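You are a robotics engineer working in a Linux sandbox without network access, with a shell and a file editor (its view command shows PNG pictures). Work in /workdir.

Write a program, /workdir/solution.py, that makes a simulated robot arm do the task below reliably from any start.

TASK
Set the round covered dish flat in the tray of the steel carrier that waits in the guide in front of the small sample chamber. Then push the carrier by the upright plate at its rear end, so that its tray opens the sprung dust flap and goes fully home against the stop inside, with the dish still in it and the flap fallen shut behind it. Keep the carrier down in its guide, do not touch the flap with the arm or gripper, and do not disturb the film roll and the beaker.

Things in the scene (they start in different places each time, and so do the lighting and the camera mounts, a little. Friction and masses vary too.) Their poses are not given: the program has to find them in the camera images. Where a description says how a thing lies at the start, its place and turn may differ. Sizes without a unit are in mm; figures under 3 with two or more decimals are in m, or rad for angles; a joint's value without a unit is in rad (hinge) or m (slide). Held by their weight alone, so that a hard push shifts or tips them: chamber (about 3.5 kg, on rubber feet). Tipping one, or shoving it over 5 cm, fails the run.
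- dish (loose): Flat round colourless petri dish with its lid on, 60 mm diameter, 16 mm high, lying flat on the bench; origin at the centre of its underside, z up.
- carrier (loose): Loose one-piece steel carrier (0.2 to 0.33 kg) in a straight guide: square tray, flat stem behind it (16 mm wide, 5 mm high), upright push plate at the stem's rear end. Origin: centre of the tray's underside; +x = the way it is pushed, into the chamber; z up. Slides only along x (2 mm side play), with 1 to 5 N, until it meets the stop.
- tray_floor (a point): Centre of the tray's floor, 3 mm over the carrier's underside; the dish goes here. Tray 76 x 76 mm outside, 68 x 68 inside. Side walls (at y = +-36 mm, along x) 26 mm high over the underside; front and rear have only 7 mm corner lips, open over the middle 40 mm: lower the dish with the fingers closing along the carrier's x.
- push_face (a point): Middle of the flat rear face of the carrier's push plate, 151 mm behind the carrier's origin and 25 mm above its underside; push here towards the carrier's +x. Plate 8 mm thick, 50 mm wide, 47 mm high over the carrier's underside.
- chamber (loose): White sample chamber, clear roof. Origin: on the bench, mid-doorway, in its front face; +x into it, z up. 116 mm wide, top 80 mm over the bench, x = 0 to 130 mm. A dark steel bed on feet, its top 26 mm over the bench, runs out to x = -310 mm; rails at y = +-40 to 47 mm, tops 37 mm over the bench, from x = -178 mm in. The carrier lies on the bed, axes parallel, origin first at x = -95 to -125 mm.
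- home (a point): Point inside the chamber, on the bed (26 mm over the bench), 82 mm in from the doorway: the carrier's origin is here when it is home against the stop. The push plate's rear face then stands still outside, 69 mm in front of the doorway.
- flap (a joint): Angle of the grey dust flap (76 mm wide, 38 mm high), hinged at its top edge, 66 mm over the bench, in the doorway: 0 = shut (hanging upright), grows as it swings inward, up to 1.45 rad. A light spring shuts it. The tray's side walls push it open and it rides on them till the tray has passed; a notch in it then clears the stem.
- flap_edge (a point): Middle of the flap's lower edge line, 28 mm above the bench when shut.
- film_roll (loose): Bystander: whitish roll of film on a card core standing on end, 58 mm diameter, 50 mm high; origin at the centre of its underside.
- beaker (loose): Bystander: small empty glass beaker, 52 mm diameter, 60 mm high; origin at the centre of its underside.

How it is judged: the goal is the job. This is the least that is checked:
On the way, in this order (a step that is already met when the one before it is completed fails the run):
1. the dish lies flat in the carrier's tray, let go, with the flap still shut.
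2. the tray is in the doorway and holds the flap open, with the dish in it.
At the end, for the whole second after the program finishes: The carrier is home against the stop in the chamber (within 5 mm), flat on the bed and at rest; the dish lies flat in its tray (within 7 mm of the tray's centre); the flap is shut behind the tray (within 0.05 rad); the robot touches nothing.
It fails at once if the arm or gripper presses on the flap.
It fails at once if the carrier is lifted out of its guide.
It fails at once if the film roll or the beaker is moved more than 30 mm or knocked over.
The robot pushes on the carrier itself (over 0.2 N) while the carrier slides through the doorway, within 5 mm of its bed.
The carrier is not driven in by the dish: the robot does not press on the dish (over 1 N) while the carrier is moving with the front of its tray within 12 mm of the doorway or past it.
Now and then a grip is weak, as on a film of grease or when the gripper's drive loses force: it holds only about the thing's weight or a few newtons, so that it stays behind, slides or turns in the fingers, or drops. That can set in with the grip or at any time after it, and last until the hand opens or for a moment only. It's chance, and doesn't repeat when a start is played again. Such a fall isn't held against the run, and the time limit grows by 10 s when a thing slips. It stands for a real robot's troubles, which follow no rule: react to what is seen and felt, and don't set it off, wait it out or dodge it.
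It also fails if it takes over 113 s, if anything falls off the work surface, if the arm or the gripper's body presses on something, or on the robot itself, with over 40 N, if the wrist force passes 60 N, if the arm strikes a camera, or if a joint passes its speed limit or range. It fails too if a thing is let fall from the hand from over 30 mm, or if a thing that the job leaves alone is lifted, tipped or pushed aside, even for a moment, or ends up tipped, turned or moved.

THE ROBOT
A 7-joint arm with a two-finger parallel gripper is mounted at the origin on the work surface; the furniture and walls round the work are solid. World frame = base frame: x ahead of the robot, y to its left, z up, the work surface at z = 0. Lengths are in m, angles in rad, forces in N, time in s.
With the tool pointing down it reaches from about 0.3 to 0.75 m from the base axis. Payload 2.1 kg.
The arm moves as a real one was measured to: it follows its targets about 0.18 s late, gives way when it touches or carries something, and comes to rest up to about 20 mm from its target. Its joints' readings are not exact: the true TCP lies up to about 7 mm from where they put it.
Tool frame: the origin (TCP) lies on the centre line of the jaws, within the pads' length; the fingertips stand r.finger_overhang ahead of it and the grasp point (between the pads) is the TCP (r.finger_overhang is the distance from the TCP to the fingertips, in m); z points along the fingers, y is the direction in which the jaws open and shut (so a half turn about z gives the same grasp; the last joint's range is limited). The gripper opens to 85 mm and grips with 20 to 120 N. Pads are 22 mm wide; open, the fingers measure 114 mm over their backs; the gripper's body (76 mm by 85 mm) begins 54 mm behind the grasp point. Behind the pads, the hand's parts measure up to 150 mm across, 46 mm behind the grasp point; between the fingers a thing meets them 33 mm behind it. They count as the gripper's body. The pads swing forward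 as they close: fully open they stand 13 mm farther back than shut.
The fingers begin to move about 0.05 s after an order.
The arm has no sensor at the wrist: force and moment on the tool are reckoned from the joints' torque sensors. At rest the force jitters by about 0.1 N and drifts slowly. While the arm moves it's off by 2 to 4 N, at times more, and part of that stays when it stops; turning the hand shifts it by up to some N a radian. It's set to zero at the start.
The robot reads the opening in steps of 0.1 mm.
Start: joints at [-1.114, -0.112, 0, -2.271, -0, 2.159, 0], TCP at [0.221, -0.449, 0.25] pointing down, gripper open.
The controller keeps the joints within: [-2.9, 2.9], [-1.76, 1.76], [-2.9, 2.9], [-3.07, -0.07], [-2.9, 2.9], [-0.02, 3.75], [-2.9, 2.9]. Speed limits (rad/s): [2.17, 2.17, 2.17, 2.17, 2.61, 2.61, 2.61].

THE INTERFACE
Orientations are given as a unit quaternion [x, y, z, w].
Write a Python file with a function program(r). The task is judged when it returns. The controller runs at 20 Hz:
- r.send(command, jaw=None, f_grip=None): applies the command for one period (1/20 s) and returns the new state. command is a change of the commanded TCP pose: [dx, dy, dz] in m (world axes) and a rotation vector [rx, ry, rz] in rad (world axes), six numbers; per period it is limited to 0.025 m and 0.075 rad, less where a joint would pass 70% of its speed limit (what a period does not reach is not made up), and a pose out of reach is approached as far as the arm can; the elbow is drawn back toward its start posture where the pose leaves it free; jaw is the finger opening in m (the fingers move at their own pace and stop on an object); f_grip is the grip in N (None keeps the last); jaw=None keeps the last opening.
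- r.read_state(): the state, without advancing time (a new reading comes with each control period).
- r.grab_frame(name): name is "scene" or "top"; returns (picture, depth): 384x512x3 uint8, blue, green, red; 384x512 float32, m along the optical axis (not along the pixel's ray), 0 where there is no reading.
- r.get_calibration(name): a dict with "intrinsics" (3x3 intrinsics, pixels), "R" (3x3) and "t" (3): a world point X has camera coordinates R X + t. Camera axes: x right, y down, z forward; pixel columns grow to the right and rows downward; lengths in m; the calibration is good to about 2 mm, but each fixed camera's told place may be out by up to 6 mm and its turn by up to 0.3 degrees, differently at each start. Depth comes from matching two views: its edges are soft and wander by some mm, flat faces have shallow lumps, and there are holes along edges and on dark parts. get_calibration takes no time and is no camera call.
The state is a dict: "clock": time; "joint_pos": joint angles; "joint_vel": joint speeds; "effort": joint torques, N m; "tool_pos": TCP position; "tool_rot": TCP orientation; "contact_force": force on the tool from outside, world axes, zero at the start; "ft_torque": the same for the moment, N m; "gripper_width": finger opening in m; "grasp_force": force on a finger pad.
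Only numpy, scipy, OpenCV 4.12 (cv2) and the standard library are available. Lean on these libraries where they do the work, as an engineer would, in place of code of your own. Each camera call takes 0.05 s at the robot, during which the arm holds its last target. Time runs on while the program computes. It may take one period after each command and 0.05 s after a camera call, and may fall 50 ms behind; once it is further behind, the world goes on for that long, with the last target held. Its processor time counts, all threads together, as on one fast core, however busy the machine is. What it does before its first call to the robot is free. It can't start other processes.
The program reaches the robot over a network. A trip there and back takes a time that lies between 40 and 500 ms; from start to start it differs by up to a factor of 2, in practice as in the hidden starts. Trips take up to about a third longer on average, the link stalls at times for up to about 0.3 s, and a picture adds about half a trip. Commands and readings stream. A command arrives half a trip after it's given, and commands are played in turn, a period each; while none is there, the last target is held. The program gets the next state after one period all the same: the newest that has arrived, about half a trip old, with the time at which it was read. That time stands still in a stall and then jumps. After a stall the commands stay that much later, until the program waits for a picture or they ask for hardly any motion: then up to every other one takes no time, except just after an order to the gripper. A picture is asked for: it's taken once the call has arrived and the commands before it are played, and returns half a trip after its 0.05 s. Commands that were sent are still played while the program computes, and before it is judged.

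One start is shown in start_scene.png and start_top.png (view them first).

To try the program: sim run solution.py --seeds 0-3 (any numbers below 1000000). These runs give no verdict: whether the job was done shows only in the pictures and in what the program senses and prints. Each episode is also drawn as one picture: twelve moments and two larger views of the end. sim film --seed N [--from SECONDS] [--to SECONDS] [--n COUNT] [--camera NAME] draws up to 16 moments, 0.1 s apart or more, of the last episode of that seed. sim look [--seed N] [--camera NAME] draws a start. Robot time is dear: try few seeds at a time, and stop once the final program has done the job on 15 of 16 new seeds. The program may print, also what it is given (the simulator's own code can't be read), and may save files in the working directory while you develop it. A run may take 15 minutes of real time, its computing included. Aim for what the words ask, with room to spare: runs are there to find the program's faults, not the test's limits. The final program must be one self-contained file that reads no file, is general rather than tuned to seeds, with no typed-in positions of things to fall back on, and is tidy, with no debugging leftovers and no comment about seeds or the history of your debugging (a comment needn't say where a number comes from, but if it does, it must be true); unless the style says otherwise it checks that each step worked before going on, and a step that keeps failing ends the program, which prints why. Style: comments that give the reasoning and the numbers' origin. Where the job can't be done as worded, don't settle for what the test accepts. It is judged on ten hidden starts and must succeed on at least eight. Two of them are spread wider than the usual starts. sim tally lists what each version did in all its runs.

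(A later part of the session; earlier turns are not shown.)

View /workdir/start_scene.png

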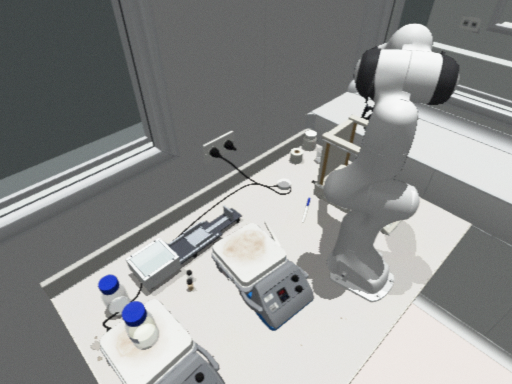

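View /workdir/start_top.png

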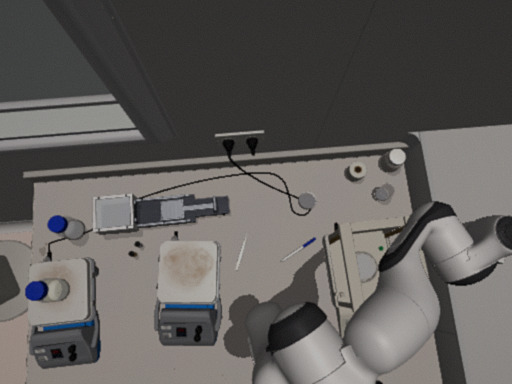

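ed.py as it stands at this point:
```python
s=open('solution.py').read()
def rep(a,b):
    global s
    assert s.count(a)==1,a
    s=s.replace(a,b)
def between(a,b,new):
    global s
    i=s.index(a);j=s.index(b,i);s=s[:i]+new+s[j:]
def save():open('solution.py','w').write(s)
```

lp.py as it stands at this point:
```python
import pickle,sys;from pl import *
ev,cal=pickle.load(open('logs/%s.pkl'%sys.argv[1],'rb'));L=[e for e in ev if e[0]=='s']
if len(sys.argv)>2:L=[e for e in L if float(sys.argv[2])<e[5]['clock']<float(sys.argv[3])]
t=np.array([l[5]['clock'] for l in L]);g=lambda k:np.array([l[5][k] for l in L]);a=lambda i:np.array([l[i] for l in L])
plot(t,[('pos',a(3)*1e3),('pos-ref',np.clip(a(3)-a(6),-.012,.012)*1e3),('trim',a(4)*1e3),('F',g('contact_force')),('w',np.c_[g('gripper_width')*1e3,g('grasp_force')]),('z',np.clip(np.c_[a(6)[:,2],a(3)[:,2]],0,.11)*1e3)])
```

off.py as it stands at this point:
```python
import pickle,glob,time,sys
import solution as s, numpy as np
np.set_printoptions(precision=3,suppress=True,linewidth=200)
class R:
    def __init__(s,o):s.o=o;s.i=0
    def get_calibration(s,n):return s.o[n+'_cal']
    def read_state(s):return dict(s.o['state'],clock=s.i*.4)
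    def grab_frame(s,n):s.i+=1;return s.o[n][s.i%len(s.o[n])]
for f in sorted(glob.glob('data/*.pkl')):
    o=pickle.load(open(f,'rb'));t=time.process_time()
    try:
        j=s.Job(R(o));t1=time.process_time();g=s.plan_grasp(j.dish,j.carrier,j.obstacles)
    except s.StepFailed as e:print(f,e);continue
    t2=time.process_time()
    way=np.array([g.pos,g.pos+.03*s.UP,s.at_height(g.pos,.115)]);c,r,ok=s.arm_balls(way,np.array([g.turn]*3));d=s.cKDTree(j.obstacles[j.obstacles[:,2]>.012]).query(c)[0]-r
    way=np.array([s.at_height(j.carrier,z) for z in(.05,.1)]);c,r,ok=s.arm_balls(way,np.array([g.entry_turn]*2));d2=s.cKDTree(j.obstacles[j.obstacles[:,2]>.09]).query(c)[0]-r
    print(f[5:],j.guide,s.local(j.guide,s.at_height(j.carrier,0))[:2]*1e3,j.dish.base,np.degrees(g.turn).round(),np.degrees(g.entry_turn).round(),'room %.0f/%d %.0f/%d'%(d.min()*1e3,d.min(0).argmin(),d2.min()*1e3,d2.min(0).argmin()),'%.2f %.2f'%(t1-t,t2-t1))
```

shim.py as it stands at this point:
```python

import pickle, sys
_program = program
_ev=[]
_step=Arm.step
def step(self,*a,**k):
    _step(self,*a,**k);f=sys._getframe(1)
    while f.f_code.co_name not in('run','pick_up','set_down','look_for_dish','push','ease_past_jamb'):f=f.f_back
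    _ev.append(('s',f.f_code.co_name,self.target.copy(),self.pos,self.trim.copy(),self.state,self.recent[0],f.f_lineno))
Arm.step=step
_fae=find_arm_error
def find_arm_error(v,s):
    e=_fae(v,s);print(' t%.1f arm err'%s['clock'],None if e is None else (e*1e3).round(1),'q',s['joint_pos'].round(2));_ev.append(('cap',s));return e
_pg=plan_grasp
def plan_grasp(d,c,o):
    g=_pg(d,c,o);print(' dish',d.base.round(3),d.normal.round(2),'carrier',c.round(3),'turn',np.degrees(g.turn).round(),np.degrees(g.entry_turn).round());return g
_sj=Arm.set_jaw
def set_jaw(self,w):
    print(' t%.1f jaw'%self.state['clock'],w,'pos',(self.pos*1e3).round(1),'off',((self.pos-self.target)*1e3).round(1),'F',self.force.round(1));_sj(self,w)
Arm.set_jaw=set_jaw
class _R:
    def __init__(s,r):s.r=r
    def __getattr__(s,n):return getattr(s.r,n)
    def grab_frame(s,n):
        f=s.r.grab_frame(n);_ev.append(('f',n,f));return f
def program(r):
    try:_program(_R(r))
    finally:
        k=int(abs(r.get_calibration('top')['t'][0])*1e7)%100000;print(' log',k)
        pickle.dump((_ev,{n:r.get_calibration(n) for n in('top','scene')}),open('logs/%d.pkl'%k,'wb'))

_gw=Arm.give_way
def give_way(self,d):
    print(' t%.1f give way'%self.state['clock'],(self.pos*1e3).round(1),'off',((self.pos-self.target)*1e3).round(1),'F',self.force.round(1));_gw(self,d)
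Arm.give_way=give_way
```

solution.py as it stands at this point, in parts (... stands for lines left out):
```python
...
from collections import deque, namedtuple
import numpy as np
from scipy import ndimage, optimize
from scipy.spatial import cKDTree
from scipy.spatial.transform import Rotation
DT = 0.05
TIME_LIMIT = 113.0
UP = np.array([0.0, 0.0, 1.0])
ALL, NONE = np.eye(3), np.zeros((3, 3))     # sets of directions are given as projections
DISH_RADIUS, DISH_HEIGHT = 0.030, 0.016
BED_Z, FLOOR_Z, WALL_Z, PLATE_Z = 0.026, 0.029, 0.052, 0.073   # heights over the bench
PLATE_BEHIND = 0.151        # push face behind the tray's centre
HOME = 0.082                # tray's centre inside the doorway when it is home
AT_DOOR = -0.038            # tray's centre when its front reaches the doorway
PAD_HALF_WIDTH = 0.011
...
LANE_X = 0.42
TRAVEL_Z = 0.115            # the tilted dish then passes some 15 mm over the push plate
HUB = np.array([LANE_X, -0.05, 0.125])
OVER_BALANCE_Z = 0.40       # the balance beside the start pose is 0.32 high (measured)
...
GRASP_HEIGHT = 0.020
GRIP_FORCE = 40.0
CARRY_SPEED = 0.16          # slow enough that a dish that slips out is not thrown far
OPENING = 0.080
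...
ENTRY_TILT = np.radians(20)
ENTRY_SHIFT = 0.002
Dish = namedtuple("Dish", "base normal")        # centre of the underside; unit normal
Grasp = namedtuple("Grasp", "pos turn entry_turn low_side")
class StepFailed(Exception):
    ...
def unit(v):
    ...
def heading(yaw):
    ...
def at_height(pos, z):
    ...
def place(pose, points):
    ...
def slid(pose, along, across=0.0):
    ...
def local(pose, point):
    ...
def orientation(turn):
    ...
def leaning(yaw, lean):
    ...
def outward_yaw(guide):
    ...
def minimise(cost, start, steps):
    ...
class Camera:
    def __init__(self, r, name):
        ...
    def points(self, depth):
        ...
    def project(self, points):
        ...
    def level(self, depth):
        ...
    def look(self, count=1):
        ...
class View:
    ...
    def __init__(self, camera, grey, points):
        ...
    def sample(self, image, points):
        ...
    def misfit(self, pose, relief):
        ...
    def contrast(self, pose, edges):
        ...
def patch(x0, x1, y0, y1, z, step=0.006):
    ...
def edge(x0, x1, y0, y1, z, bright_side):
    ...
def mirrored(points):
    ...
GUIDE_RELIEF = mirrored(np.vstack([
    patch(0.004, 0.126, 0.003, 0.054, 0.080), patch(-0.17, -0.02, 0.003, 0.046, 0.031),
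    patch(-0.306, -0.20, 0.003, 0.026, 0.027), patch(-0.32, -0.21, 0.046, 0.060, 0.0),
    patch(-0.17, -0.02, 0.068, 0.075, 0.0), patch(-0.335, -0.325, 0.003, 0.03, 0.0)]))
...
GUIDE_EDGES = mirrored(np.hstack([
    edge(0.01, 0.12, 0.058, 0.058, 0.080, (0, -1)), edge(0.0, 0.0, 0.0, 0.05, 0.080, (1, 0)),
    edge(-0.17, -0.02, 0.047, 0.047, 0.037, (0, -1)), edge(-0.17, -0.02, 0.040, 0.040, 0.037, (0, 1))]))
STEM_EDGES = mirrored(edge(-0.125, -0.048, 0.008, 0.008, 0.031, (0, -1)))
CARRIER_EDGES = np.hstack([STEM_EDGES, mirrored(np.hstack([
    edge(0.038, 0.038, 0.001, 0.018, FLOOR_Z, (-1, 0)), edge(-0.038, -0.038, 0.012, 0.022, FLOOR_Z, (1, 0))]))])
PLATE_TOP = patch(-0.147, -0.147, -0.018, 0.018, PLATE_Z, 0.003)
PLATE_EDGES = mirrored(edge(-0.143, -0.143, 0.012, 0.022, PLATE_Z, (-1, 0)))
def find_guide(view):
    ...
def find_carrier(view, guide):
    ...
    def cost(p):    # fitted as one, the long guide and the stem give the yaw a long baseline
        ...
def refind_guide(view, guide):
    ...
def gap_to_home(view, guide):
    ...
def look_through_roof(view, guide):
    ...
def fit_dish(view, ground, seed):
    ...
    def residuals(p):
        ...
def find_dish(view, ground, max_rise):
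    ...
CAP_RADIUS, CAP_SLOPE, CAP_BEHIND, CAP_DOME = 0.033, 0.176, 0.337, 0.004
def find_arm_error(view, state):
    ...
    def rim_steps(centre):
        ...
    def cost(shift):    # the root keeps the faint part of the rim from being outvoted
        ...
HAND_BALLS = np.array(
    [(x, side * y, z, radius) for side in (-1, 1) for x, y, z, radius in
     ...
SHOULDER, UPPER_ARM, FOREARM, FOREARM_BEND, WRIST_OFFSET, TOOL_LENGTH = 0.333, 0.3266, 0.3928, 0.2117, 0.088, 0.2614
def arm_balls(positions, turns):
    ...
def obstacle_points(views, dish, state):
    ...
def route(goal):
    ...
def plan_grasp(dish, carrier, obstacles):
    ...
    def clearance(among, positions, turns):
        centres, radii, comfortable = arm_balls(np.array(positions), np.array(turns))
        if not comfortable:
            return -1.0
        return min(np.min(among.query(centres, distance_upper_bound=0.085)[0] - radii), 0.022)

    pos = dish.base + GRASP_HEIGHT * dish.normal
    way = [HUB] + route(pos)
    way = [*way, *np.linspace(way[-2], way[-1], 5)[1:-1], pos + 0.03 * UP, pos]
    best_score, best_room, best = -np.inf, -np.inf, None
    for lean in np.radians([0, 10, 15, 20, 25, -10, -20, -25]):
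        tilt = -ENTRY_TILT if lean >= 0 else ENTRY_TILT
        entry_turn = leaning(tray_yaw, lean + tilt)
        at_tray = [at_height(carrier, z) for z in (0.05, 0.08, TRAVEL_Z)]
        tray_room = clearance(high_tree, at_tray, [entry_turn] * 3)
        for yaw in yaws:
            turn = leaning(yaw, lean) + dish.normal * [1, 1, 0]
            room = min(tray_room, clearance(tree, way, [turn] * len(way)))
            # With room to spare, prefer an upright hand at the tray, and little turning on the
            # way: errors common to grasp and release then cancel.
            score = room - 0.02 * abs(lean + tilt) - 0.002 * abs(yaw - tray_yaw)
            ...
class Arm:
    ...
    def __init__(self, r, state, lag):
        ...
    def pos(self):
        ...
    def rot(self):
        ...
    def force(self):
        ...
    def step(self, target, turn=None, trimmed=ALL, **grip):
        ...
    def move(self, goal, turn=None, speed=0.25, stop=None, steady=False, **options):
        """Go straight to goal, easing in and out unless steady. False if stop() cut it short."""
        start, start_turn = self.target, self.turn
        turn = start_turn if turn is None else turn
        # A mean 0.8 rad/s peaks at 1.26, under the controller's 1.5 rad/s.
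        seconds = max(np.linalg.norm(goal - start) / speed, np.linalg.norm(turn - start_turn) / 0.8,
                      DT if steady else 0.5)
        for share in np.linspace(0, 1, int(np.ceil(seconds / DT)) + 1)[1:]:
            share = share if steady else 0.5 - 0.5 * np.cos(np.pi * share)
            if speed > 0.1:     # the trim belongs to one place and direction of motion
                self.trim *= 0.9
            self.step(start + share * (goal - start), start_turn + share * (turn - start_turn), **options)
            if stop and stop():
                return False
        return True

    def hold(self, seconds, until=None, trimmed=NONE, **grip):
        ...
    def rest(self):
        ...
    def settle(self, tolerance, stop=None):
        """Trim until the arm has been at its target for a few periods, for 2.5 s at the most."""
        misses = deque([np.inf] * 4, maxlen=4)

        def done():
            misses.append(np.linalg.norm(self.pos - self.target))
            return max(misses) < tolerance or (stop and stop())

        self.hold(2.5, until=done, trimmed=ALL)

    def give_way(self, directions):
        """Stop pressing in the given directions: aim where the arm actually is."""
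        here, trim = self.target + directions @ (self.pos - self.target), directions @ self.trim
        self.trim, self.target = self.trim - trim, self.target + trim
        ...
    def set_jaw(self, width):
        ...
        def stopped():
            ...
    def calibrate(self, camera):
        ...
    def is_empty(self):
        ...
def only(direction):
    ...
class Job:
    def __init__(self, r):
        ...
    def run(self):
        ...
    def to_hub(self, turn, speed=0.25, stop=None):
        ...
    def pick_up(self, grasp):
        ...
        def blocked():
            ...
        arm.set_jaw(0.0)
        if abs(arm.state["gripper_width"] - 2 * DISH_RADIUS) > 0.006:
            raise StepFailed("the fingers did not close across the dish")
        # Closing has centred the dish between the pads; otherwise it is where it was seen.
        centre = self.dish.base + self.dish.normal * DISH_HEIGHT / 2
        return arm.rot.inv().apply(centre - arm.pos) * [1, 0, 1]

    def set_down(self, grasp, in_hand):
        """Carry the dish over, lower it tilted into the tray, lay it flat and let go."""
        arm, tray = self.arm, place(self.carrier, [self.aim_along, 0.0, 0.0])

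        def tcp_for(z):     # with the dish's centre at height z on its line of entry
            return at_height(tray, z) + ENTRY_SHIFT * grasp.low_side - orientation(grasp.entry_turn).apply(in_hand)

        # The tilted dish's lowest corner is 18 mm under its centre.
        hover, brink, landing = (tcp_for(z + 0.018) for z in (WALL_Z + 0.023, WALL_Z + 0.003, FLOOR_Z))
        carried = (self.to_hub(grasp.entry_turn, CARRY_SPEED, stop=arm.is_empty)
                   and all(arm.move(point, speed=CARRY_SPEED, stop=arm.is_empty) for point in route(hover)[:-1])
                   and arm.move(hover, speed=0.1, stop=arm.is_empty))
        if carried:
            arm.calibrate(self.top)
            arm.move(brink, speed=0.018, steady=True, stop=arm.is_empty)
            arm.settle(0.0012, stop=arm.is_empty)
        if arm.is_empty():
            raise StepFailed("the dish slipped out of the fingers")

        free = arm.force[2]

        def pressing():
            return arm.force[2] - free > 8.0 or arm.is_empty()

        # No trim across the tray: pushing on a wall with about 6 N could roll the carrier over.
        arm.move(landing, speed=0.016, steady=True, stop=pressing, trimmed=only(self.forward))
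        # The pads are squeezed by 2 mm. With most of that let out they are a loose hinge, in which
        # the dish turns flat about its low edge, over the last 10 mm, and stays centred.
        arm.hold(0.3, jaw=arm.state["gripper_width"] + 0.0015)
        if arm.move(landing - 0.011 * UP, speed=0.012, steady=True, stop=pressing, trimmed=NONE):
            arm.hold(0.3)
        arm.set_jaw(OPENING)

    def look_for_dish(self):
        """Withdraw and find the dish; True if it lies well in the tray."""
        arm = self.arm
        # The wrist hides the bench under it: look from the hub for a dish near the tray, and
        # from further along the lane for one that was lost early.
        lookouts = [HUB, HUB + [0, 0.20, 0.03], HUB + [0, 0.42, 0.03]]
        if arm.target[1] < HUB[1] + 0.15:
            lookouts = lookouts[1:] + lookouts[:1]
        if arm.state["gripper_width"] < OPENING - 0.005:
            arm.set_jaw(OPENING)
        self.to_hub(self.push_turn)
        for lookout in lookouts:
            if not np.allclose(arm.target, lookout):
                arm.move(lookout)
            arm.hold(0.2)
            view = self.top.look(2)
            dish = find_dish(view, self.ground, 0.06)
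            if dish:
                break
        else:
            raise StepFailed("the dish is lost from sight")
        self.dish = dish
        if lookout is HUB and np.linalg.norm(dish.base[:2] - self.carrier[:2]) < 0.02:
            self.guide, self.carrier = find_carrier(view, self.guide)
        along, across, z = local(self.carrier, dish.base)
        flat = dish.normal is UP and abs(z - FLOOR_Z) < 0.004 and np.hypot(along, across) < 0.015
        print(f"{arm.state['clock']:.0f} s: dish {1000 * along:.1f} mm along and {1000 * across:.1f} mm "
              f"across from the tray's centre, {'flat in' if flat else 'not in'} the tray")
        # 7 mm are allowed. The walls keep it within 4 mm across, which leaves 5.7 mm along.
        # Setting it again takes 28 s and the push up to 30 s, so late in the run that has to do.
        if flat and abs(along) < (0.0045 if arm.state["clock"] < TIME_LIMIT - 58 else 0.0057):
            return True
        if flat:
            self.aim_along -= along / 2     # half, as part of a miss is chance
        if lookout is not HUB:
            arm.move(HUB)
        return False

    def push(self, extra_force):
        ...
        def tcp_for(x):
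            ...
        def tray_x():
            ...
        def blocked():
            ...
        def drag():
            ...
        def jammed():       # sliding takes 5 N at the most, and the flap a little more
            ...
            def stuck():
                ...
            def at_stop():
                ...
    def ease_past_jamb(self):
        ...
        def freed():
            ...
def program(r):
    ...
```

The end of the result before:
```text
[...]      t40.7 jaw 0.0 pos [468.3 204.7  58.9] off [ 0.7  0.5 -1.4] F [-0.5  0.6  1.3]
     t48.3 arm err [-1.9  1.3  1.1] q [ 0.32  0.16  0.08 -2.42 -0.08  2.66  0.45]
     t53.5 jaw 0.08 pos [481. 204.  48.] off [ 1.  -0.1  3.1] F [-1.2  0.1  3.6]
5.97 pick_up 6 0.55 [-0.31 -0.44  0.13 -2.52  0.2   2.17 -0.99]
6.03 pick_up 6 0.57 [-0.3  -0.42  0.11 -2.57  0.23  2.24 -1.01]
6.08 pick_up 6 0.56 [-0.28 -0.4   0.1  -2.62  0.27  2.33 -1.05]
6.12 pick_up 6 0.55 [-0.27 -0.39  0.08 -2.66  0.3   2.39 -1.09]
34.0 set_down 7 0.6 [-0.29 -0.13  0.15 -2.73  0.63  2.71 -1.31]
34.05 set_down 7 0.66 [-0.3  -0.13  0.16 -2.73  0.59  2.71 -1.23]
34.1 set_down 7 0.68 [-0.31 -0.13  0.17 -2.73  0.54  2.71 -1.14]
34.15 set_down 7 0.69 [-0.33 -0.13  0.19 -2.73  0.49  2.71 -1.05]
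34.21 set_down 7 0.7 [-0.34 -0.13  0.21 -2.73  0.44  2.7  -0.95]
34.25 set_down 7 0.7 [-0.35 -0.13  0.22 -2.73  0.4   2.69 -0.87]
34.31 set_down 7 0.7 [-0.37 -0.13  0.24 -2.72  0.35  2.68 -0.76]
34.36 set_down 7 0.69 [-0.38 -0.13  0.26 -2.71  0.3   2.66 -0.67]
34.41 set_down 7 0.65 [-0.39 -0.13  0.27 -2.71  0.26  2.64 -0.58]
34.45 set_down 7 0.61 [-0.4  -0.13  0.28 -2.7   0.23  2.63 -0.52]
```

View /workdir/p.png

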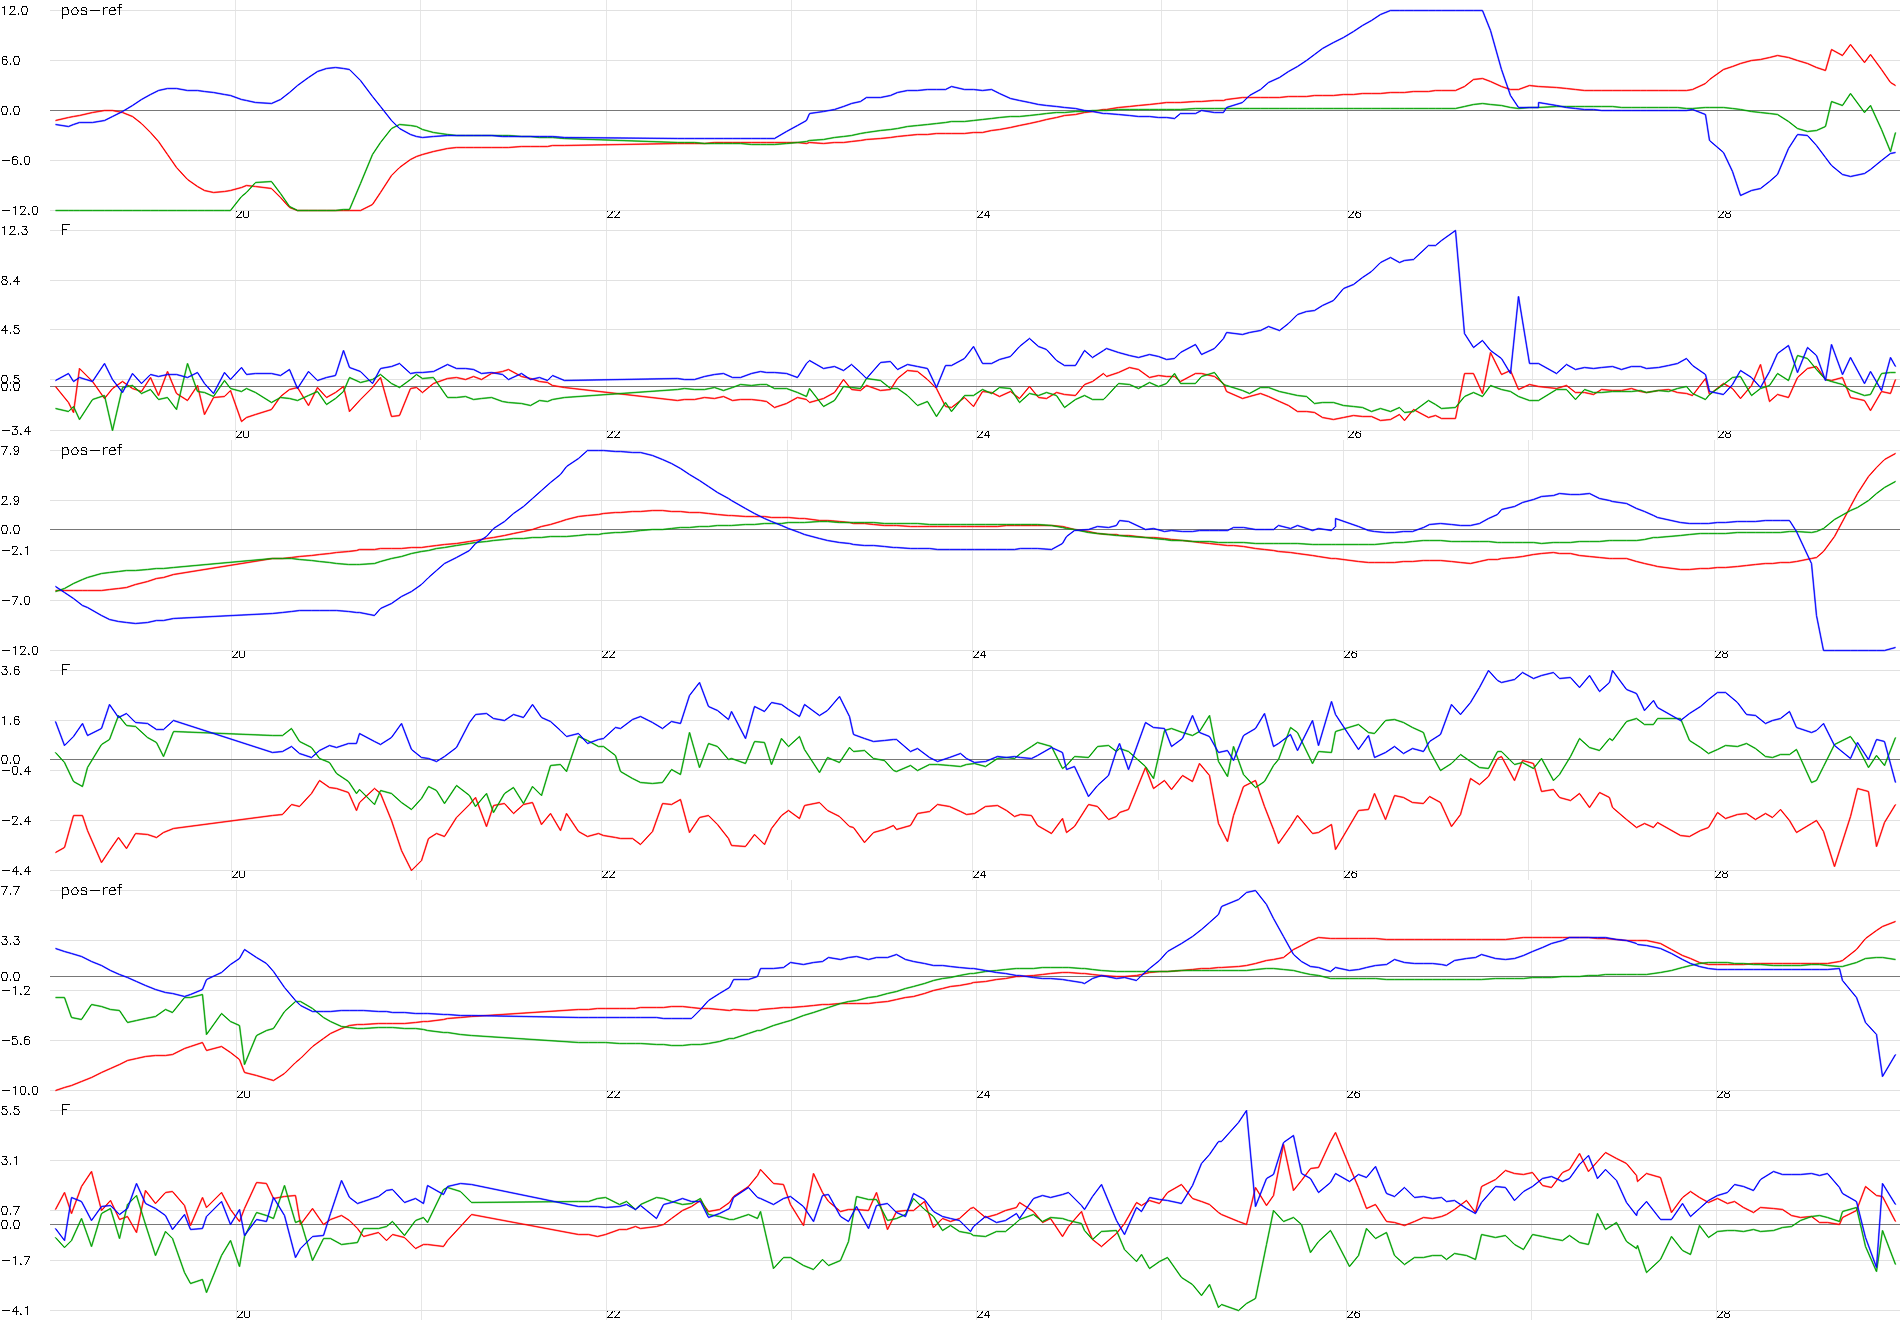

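```bash
cd /workdir; cat > t13.py <<'E'
import pickle,glob,cv2
import solution as s, numpy as np
np.set_printoptions(precision=1,suppress=True,linewidth=200)
class R:
    def __init__(s,o):s.o=o;s.i=0
    def get_calibration(s,n):return s.o[n+'_cal']
    def grab_frame(s,n):s.i+=1;return s.o[n][s.i%len(s.o[n])]
ims=[];D=[]
ring=np.array([s.heading(a) for a in np.linspace(0,2*np.pi,60,endpoint=False)])
for f in sorted(glob.glob('data/*.pkl')):
    o=pickle.load(open(f,'rb'));v=s.Camera(R(o),'top').look(2);d=s.find_dish(v,0*v.height,.024)
    def cost(p):
        c=d.base+[p[0],p[1],0.001]
        return -np.sqrt(np.abs(v.sample(v.grey,c+ring*.0315)-v.sample(v.grey,c+ring*.0275))+1).sum()
    p=s.minimise(cost,min(s.patch(-.006,.006,-.006,.006,0,.001)[:,:2],key=cost),[.001,.001]);D.append([*(p*1e3),*d.base[:2]*1e2]);print(f,p*1e3,d.base[:2]*1e3)
    x,y=np.mgrid[.048:-.048:-.0004,.048:-.048:-.0004];im=v.sample(v.grey,d.base+np.dstack([x,y,0*x]));im=cv2.cvtColor(np.clip((im-np.median(im))*2.5+150,0,255).astype('u1'),8)
    cv2.circle(im,(120,120),75,(0,0,255));cv2.circle(im,(int(120-p[1]*2500),int(120-p[0]*2500)),75,(0,255,0));cv2.putText(im,f[6:-4],(2,14),0,.5,(255,0,0));ims.append(im[:240,:240])
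D=np.array(D);print(D.mean(0),D.std(0))
while len(ims)%8:ims.append(0*ims[0])
cv2.imwrite('a.png',np.vstack([np.hstack(ims[i:i+8]) for i in range(0,len(ims),8)]))
E
python3 t13.py
```

View /workdir/a.png

```text
data/c0.pkl [-0.2  0.9] [ 416.7 -159.6]
data/c1.pkl [-2.2 -2.9] [ 495.1 -253.2]
data/c12101.pkl [ 0.2 -2.8] [ 395.1 -175.2]
data/c12829.pkl [ 2.6 -4.8] [ 412.7 -332.5]
data/c2.pkl [-3.5  1.4] [ 425.1 -278.3]
data/c23581.pkl [0.2 3.1] [ 422.2 -438.6]
data/c26975.pkl [1.5 4. ] [ 400.6 -299.9]
data/c3.pkl [-0.3 -1.9] [ 408.7 -289.5]
data/c33308.pkl [-3.8 -0.3] [ 501.4 -208. ]
data/c4.pkl [-0.8  1.6] [ 401.7 -214. ]
data/c44095.pkl [-0.4  0.6] [ 456.6 -114.2]
data/c45125.pkl [-1.7 -0.1] [ 431.9 -368.1]
data/c5.pkl [-1.2  1.1] [ 497.6 -184.9]
data/c51015.pkl [ 2.7 -1.4] [ 403.1 -262.8]
data/c52319.pkl [-2.6  4.3] [ 441.6 -401.3]
data/c53246.pkl [-1.8  0.4] [ 417.6 -288.6]
data/c55041.pkl [ 1.6 -3.5] [ 428.1 -324.2]
data/c56112.pkl [-0.6  0.2] [ 388.4 -211.8]
data/c86680.pkl [-0.   3.3] [ 413.4 -266.8]
data/c89553.pkl [-1.1  1.3] [ 455.  -263.1]
data/c90758.pkl [-3.4  0.8] [ 396.6 -447.8]
data/c98433.pkl [0.9 2.4] [ 486.6 -256.8]
[ -0.6   0.4  43.2 -27.5] [1.8 2.4 3.5 8.5]
```

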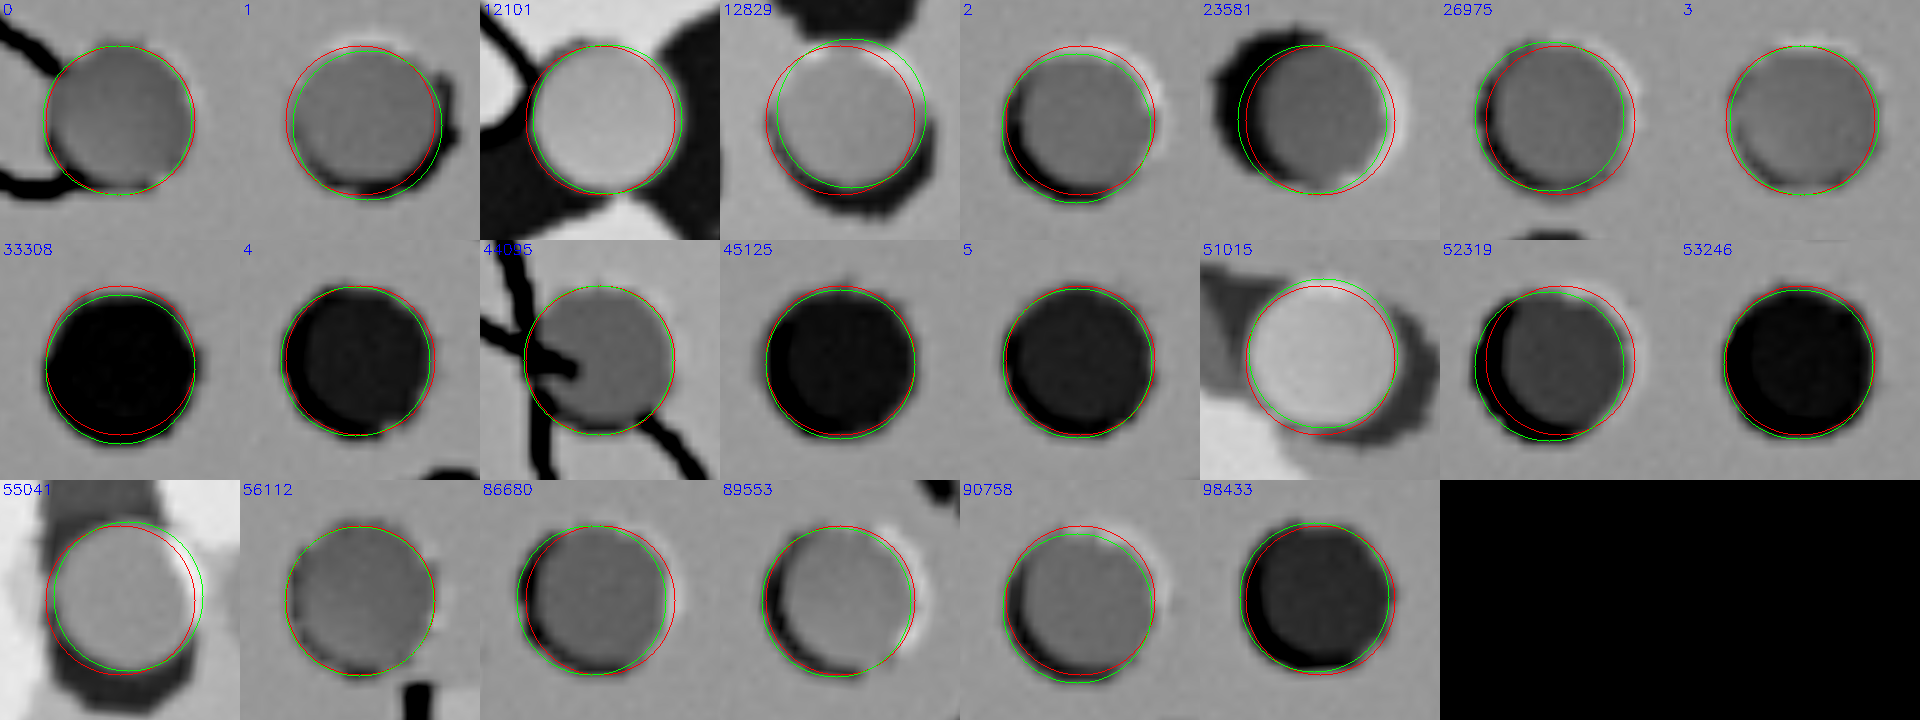

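```bash
cd /workdir; python3 - <<'E'
s=open('t13.py').read()
s=s.replace('''        c=d.base+[p[0],p[1],0.001]
        return -np.sqrt(np.abs(v.sample(v.grey,c+ring*.0315)-v.sample(v.grey,c+ring*.0275))+1).sum()''','''        c=d.base+[p[0],p[1],0.0]+np.array([[[0,0,0]],[[0,0,.016]]])
        return -np.sqrt(np.abs(v.sample(v.grey,c+ring*(R0+.0015))-v.sample(v.grey,c+ring*(R0-.0015)))+1).sum()''').replace('ims=[]','import sys;R0=float(sys.argv[1]);ims=[]')
s=s.replace("cv2.circle(im,(120,120),75,(0,0,255));","e=v.camera.centre;q=(d.base[:2]-e[:2])*.016/e[2]+p;cv2.circle(im,(int(120-q[1]*2500),int(120-q[0]*2500)),75,(0,0,255));")
open('t13.py','w').write(s)
E
python3 t13.py .029 > o1; python3 t13.py .030 > o2; paste o1 o2
```

View /workdir/a.png

```text
data/c0.pkl [-1.2  1.4] [ 416.7 -159.6]	data/c0.pkl [-1.4  1.9] [ 416.7 -159.6]
data/c1.pkl [-4.  -4.7] [ 495.1 -253.2]	data/c1.pkl [-3.  -3.5] [ 495.1 -253.2]
data/c12101.pkl [-0.8 -1.1] [ 395.1 -175.2]	data/c12101.pkl [ 0.2 -1.2] [ 395.1 -175.2]
data/c12829.pkl [1.  0.2] [ 412.7 -332.5]	data/c12829.pkl [ 1.3 -0. ] [ 412.7 -332.5]
data/c2.pkl [-5.2  3.8] [ 425.1 -278.3]	data/c2.pkl [-5.1  3.3] [ 425.1 -278.3]
data/c23581.pkl [-0.9  1.1] [ 422.2 -438.6]	data/c23581.pkl [-0.1  1.3] [ 422.2 -438.6]
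data/c26975.pkl [2.  4.9] [ 400.6 -299.9]	data/c26975.pkl [-1.   5.4] [ 400.6 -299.9]
data/c3.pkl [-2.2  0.6] [ 408.7 -289.5]	data/c3.pkl [-0.8  1.4] [ 408.7 -289.5]
data/c33308.pkl [-6.   1.3] [ 501.4 -208. ]	data/c33308.pkl [-5.5  1.2] [ 501.4 -208. ]
data/c4.pkl [-2.5  3. ] [ 401.7 -214. ]	data/c4.pkl [-2.1  2.6] [ 401.7 -214. ]
data/c44095.pkl [-3.3  2.1] [ 456.6 -114.2]	data/c44095.pkl [-2.5  2.6] [ 456.6 -114.2]
data/c45125.pkl [-3.5  3.2] [ 431.9 -368.1]	data/c45125.pkl [-3.2  2.9] [ 431.9 -368.1]
data/c5.pkl [-3.5  2.5] [ 497.6 -184.9]	data/c5.pkl [-3.3  2.2] [ 497.6 -184.9]
data/c51015.pkl [-0.1  0.8] [ 403.1 -262.8]	data/c51015.pkl [ 2.2 -0.4] [ 403.1 -262.8]
data/c52319.pkl [-4.3  7.2] [ 441.6 -401.3]	data/c52319.pkl [-3.9  6.7] [ 441.6 -401.3]
data/c53246.pkl [-3.3  2.2] [ 417.6 -288.6]	data/c53246.pkl [-3.   1.8] [ 417.6 -288.6]
data/c55041.pkl [-0.4  1.1] [ 428.1 -324.2]	data/c55041.pkl [-1.   1.3] [ 428.1 -324.2]
data/c56112.pkl [1.1 1.4] [ 388.4 -211.8]	data/c56112.pkl [-0.5  1.3] [ 388.4 -211.8]
data/c86680.pkl [-0.3  5.6] [ 413.4 -266.8]	data/c86680.pkl [-1.8  5.2] [ 413.4 -266.8]
data/c89553.pkl [-0.7  3.1] [ 455.  -263.1]	data/c89553.pkl [-1.8  3.5] [ 455.  -263.1]
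data/c90758.pkl [-3.9 -0.3] [ 396.6 -447.8]	data/c90758.pkl [-2.9 -0.5] [ 396.6 -447.8]
data/c98433.pkl [-1.3  4. ] [ 486.6 -256.8]	data/c98433.pkl [-0.7  3.5] [ 486.6 -256.8]
[ -2.    2.   43.2 -27.5] [2.1 2.4 3.5 8.5]	[ -1.8   1.9  43.2 -27.5] [1.8 2.2 3.5 8.5]
```

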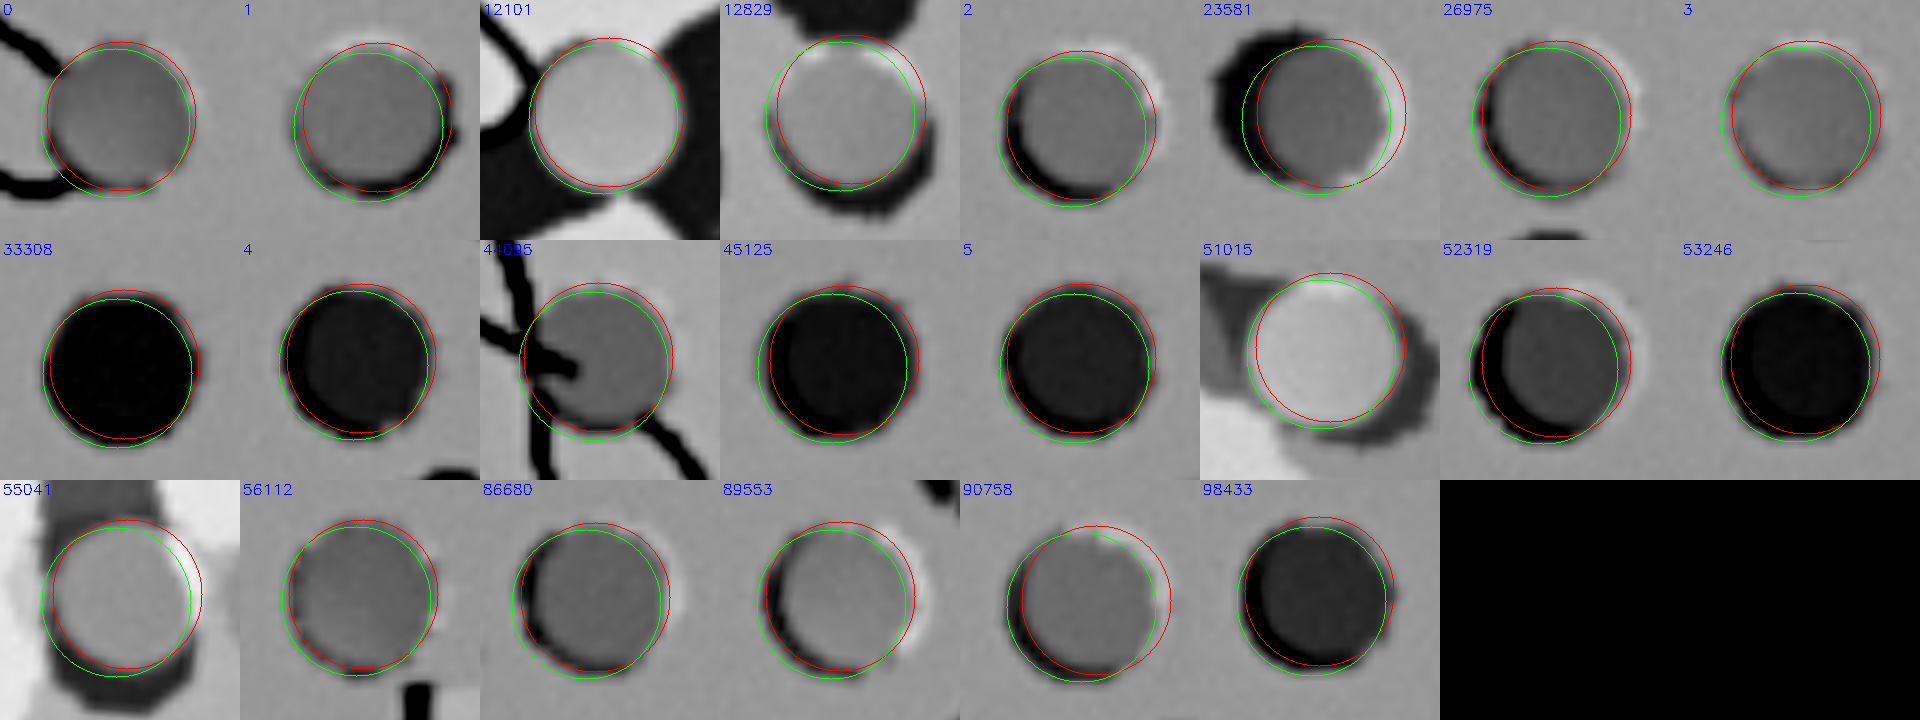

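```bash
cd /workdir; python3 - <<'E'
from ed import *
rep('room - 0.02 * abs(lean + tilt) - 0.002 * abs','room - 0.035 * abs(lean + tilt) - 0.004 * abs')
rep('''        # A mean 0.8 rad/s peaks at 1.26, under the controller's 1.5 rad/s.
        seconds = max(np.linalg.norm(goal - start) / speed, np.linalg.norm(turn - start_turn) / 0.8,
                      DT if steady else 0.5)
''','''        # A mean 0.85 rad/s peaks at 1.34, under the controller's 1.5 rad/s. A change of lean counts
        # 2.5-fold, as the nearly straight wrist turns its joints by that much more.
        angle = abs(turn[2] - start_turn[2]) + 2.5 * np.linalg.norm(turn[:2] - start_turn[:2])
        seconds = max(np.linalg.norm(goal - start) / speed, angle / 0.85, DT if steady else 0.5)
''')
between('    def set_down','    def look_for_dish','''    def set_down(self, grasp, in_hand):
        """Carry the dish over, lower it tilted into the tray, lay it flat and let go."""
        arm = self.arm
        # The TCP as the tilted dish meets the floor: its lowest corner is 18 mm under its centre.
        landing = (place(self.carrier, [self.aim_along, 0.0, FLOOR_Z + 0.018]) + ENTRY_SHIFT * grasp.low_side
                   - orientation(grasp.entry_turn).apply(in_hand))
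        to_wall_top = (WALL_Z - FLOOR_Z) * UP

        def carry(goal, speed, **options):
            arm.move(goal, speed=speed, stop=arm.is_empty, **options)
            if arm.is_empty():
                raise StepFailed("the dish slipped out of the fingers")

        def pressing():
            return arm.force[2] - free > 5.0 or arm.is_empty()

        self.to_hub(grasp.entry_turn, CARRY_SPEED, stop=arm.is_empty)
        for point in route(landing)[:-1]:
            carry(point, CARRY_SPEED)
        carry(landing + to_wall_top + 0.023 * UP, 0.1)
        arm.calibrate(self.top)
        for retreat in (0.004, 0.004, None):
            carry(landing + to_wall_top + 0.003 * UP, 0.018, steady=True)
            arm.settle(0.0012, stop=arm.is_empty)
            free = arm.force[2]
            # No trim across the tray: pushing on a wall with about 6 N could roll the carrier over.
            if arm.move(landing, speed=0.016, steady=True, stop=pressing, trimmed=only(self.forward)):
                break
            arm.hold(arm.lag)
            if arm.pos[2] < (landing + to_wall_top)[2] - 0.008 or arm.is_empty():
                carry(landing, 0.016, steady=True, trimmed=NONE)    # it only brushed the wall
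                break
            if retreat is None:     # let go where it stands; the next look finds it
                break
            print(f"{arm.state['clock']:.0f} s: the dish's low edge is on the wall; aiming further in")
            carry(at_height(arm.target, landing[2] + 0.020) + to_wall_top, 0.05, trimmed=NONE)
            landing = landing - retreat * grasp.low_side
            carry(landing + to_wall_top + 0.020 * UP, 0.02)
        # The pads are squeezed by 2 mm. With most of that let out they are a loose hinge, in which
        # the dish turns flat about its low edge, over the last 10 mm, and stays centred.
        arm.hold(0.3, jaw=arm.state["gripper_width"] + 0.0015)
        if arm.move(arm.target - 0.011 * UP, speed=0.012, steady=True, trimmed=NONE,
                    stop=lambda: arm.force[2] - free > 8.0):
            arm.hold(0.3)
        arm.set_jaw(OPENING)

''')
rep('''        self.to_hub(grasp.entry_turn, CARRY_SPEED, stop=arm.is_empty)
        for point in route(landing)[:-1]:
''','''        if not self.to_hub(grasp.entry_turn, CARRY_SPEED, stop=arm.is_empty):
            raise StepFailed("the dish slipped out of the fingers")
        for point in route(landing)[:-1]:
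''')
rep('''                carry(landing, 0.016, steady=True, trimmed=NONE)    # it only brushed the wall
''','''                # It only brushed the wall, or met the floor early.
                arm.move(landing, speed=0.016, steady=True, trimmed=NONE, stop=pressing_hard)
''')
rep('''        if arm.move(arm.target - 0.011 * UP, speed=0.012, steady=True, trimmed=NONE,
                    stop=lambda: arm.force[2] - free > 8.0):''','''        if arm.move(arm.target - 0.011 * UP, speed=0.012, steady=True, trimmed=NONE, stop=pressing_hard):''')
rep('''        def pressing():
            return arm.force[2] - free > 5.0 or arm.is_empty()
''','''        def pressing(force=5.0):
            return arm.force[2] - free > force or arm.is_empty()

        def pressing_hard():
            return pressing(8.0)
''')
rep('for 2.5 s at the most','for 3 s at the most');rep('self.hold(2.5, until=done','self.hold(3.0, until=done')
save()
s=open('shim.py').read();open('shim.py','w').write(s.replace("'ease_past_jamb')","'ease_past_jamb')"))
E
cat solution.py shim.py > dev.py; sim run dev.py --seeds 11,12,15,17 > o.txt; grep -v -e 'arm err' -e drawn o.txt; python3 lp.py 90658 20 40
```

View /workdir/p.png

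```text
seed 11: ran (65.37 s, 0.66 s of it while the program computed)
  peaks (forces smoothed over 0.04 s; joint_speed as a share of its limit): {'wrist_N': 11.22, 'joint_speed': 0.41}
  printed:
     dish [ 0.413 -0.333  0.   ] [0. 0. 1.] carrier [0.438 0.327 1.525] turn [15. 13. 40.] [ 0. -0. -3.]
     t12.4 jaw 0.0 pos [ 413.6 -333.8   19.5] off [ 0.7 -0.9 -0.5] F [2.8 0.6 1.1]
    26 s: the dish's low edge is on the wall; aiming further in
     t34.5 jaw 0.08 pos [435.8 327.9  52.8] off [0.1 1.  4.9] F [ 0.8 -0.1  2.4]
    41 s: dish -1.1 mm along and 4.2 mm across from the tray's centre, flat in the tray
    51 s: the tray has caught at the doorway; easing it past
     t58.9 give way [439.  368.2  60.6] off [  2.2 -19.6  -0.5] F [ -1.  -10.    4.1]
    63 s: the carrier is home (gap -0.0 mm), the flap is down and the dish is 2.2 mm from home
     log 12729
seed 12: ran (55.37 s, 0.43 s of it while the program computed)
  peaks (forces smoothed over 0.04 s; joint_speed as a share of its limit): {'wrist_N': 13.97, 'joint_speed': 0.57}
  printed:
     dish [ 0.457 -0.114  0.   ] [0. 0. 1.] carrier [0.478 0.24  1.542] turn [-15. -13.  40.] [ 0. -0. -2.]
     t12.1 jaw 0.0 pos [ 456.6 -114.1   20. ] off [-0.2  0.1  0. ] F [ 0.1 -0.1  0.3]
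     t25.8 jaw 0.08 pos [489.  240.3  59.1] off [ 3.7  0.8 11.3] F [-3.1  1.5  6.1]
    31 s: dish -0.1 mm along and 1.4 mm across from the tray's centre, flat in the tray
    41 s: the tray has caught at the doorway; easing it past
     t49.5 give way [478.2 274.4  61.5] off [  2.2 -21.8   0.5] F [-1.8 -8.9  5.2]
    54 s: the carrier is home (gap 0.5 mm), the flap is down and the dish is 2.8 mm from home
     log 43995
seed 15: ran (78.74 s, 0.91 s of it while the program computed)
  peaks (forces smoothed over 0.04 s; joint_speed as a share of its limit): {'wrist_N': 11.96, 'joint_speed': 0.46}
  printed:
     dish [ 0.487 -0.257  0.   ] [0. 0. 1.] carrier [0.481 0.3   1.529] turn [ -8. -18.  66.] [ 0. -0. -2.]
     t13.4 jaw 0.0 pos [ 487.3 -257.    19.2] off [ 0.2 -0.2 -0.8] F [-2.6 -1.5  1.2]
    15 s: the fingers did not close across the dish
     t14.7 jaw 0.08 pos [ 488.  -257.7   19.4] off [ 0.9 -1.  -0.6] F [-2.9 -0.9  1.2]
    22 s: dish -598.6 mm along and -9.8 mm across from the tray's centre, not in the tray
     dish [ 0.465 -0.298  0.   ] [0. 0. 1.] carrier [0.481 0.3   1.529] turn [  3.  -9. -72.] [-10.   0.  -2.]
     t32.5 jaw 0.0 pos [ 465.6 -298.6   19.6] off [ 0.2 -0.3 -0.4] F [-0.1  1.2  1.1]
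     t48.0 jaw 0.08 pos [478.  300.2  54. ] off [ 2.2 -0.1  6.4] F [0.1 0.8 5. ]
    54 s: dish -2.6 mm along and -5.0 mm across from the tray's centre, flat in the tray
    63 s: the tray has caught at the doorway; easing it past
     t72.5 give way [481.3 328.1  61.4] off [  2.  -17.2   0.3] F [-2.2 -8.   5.2]
    77 s: the carrier is home (gap -0.0 mm), the flap is down and the dish is 5.1 mm from home
     log 98333
seed 17: ran (65.62 s, 0.63 s of it while the program computed)
  peaks (forces smoothed over 0.04 s; joint_speed as a share of its limit): {'wrist_N': 17.53, 'joint_speed': 0.39}
  printed:
     dish [ 0.397 -0.448  0.   ] [0. 0. 1.] carrier [0.472 0.204 1.573] turn [16. 19. 49.] [5. 0. 0.]
     t13.2 jaw 0.0 pos [ 397.  -447.7   19.6] off [-0.1  0.2 -0.4] F [-0.4 -2.2  2.3]
    27 s: the dish's low edge is on the wall; aiming further in
     t36.2 jaw 0.08 pos [473.1 204.7  53.8] off [2.8 0.6 5.4] F [-1.1  0.3  1.8]
    42 s: dish 1.7 mm along and 3.6 mm across from the tray's centre, flat in the tray
    51 s: the tray has caught at the doorway; easing it past
     t59.8 give way [471.5 242.8  63.5] off [  3.2 -16.1   2.3] F [  1.7 -10.1   8.2]
    64 s: the carrier is home (gap -0.0 mm), the flap is down and the dish is 1.4 mm from home
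     log 90658
4 run
```

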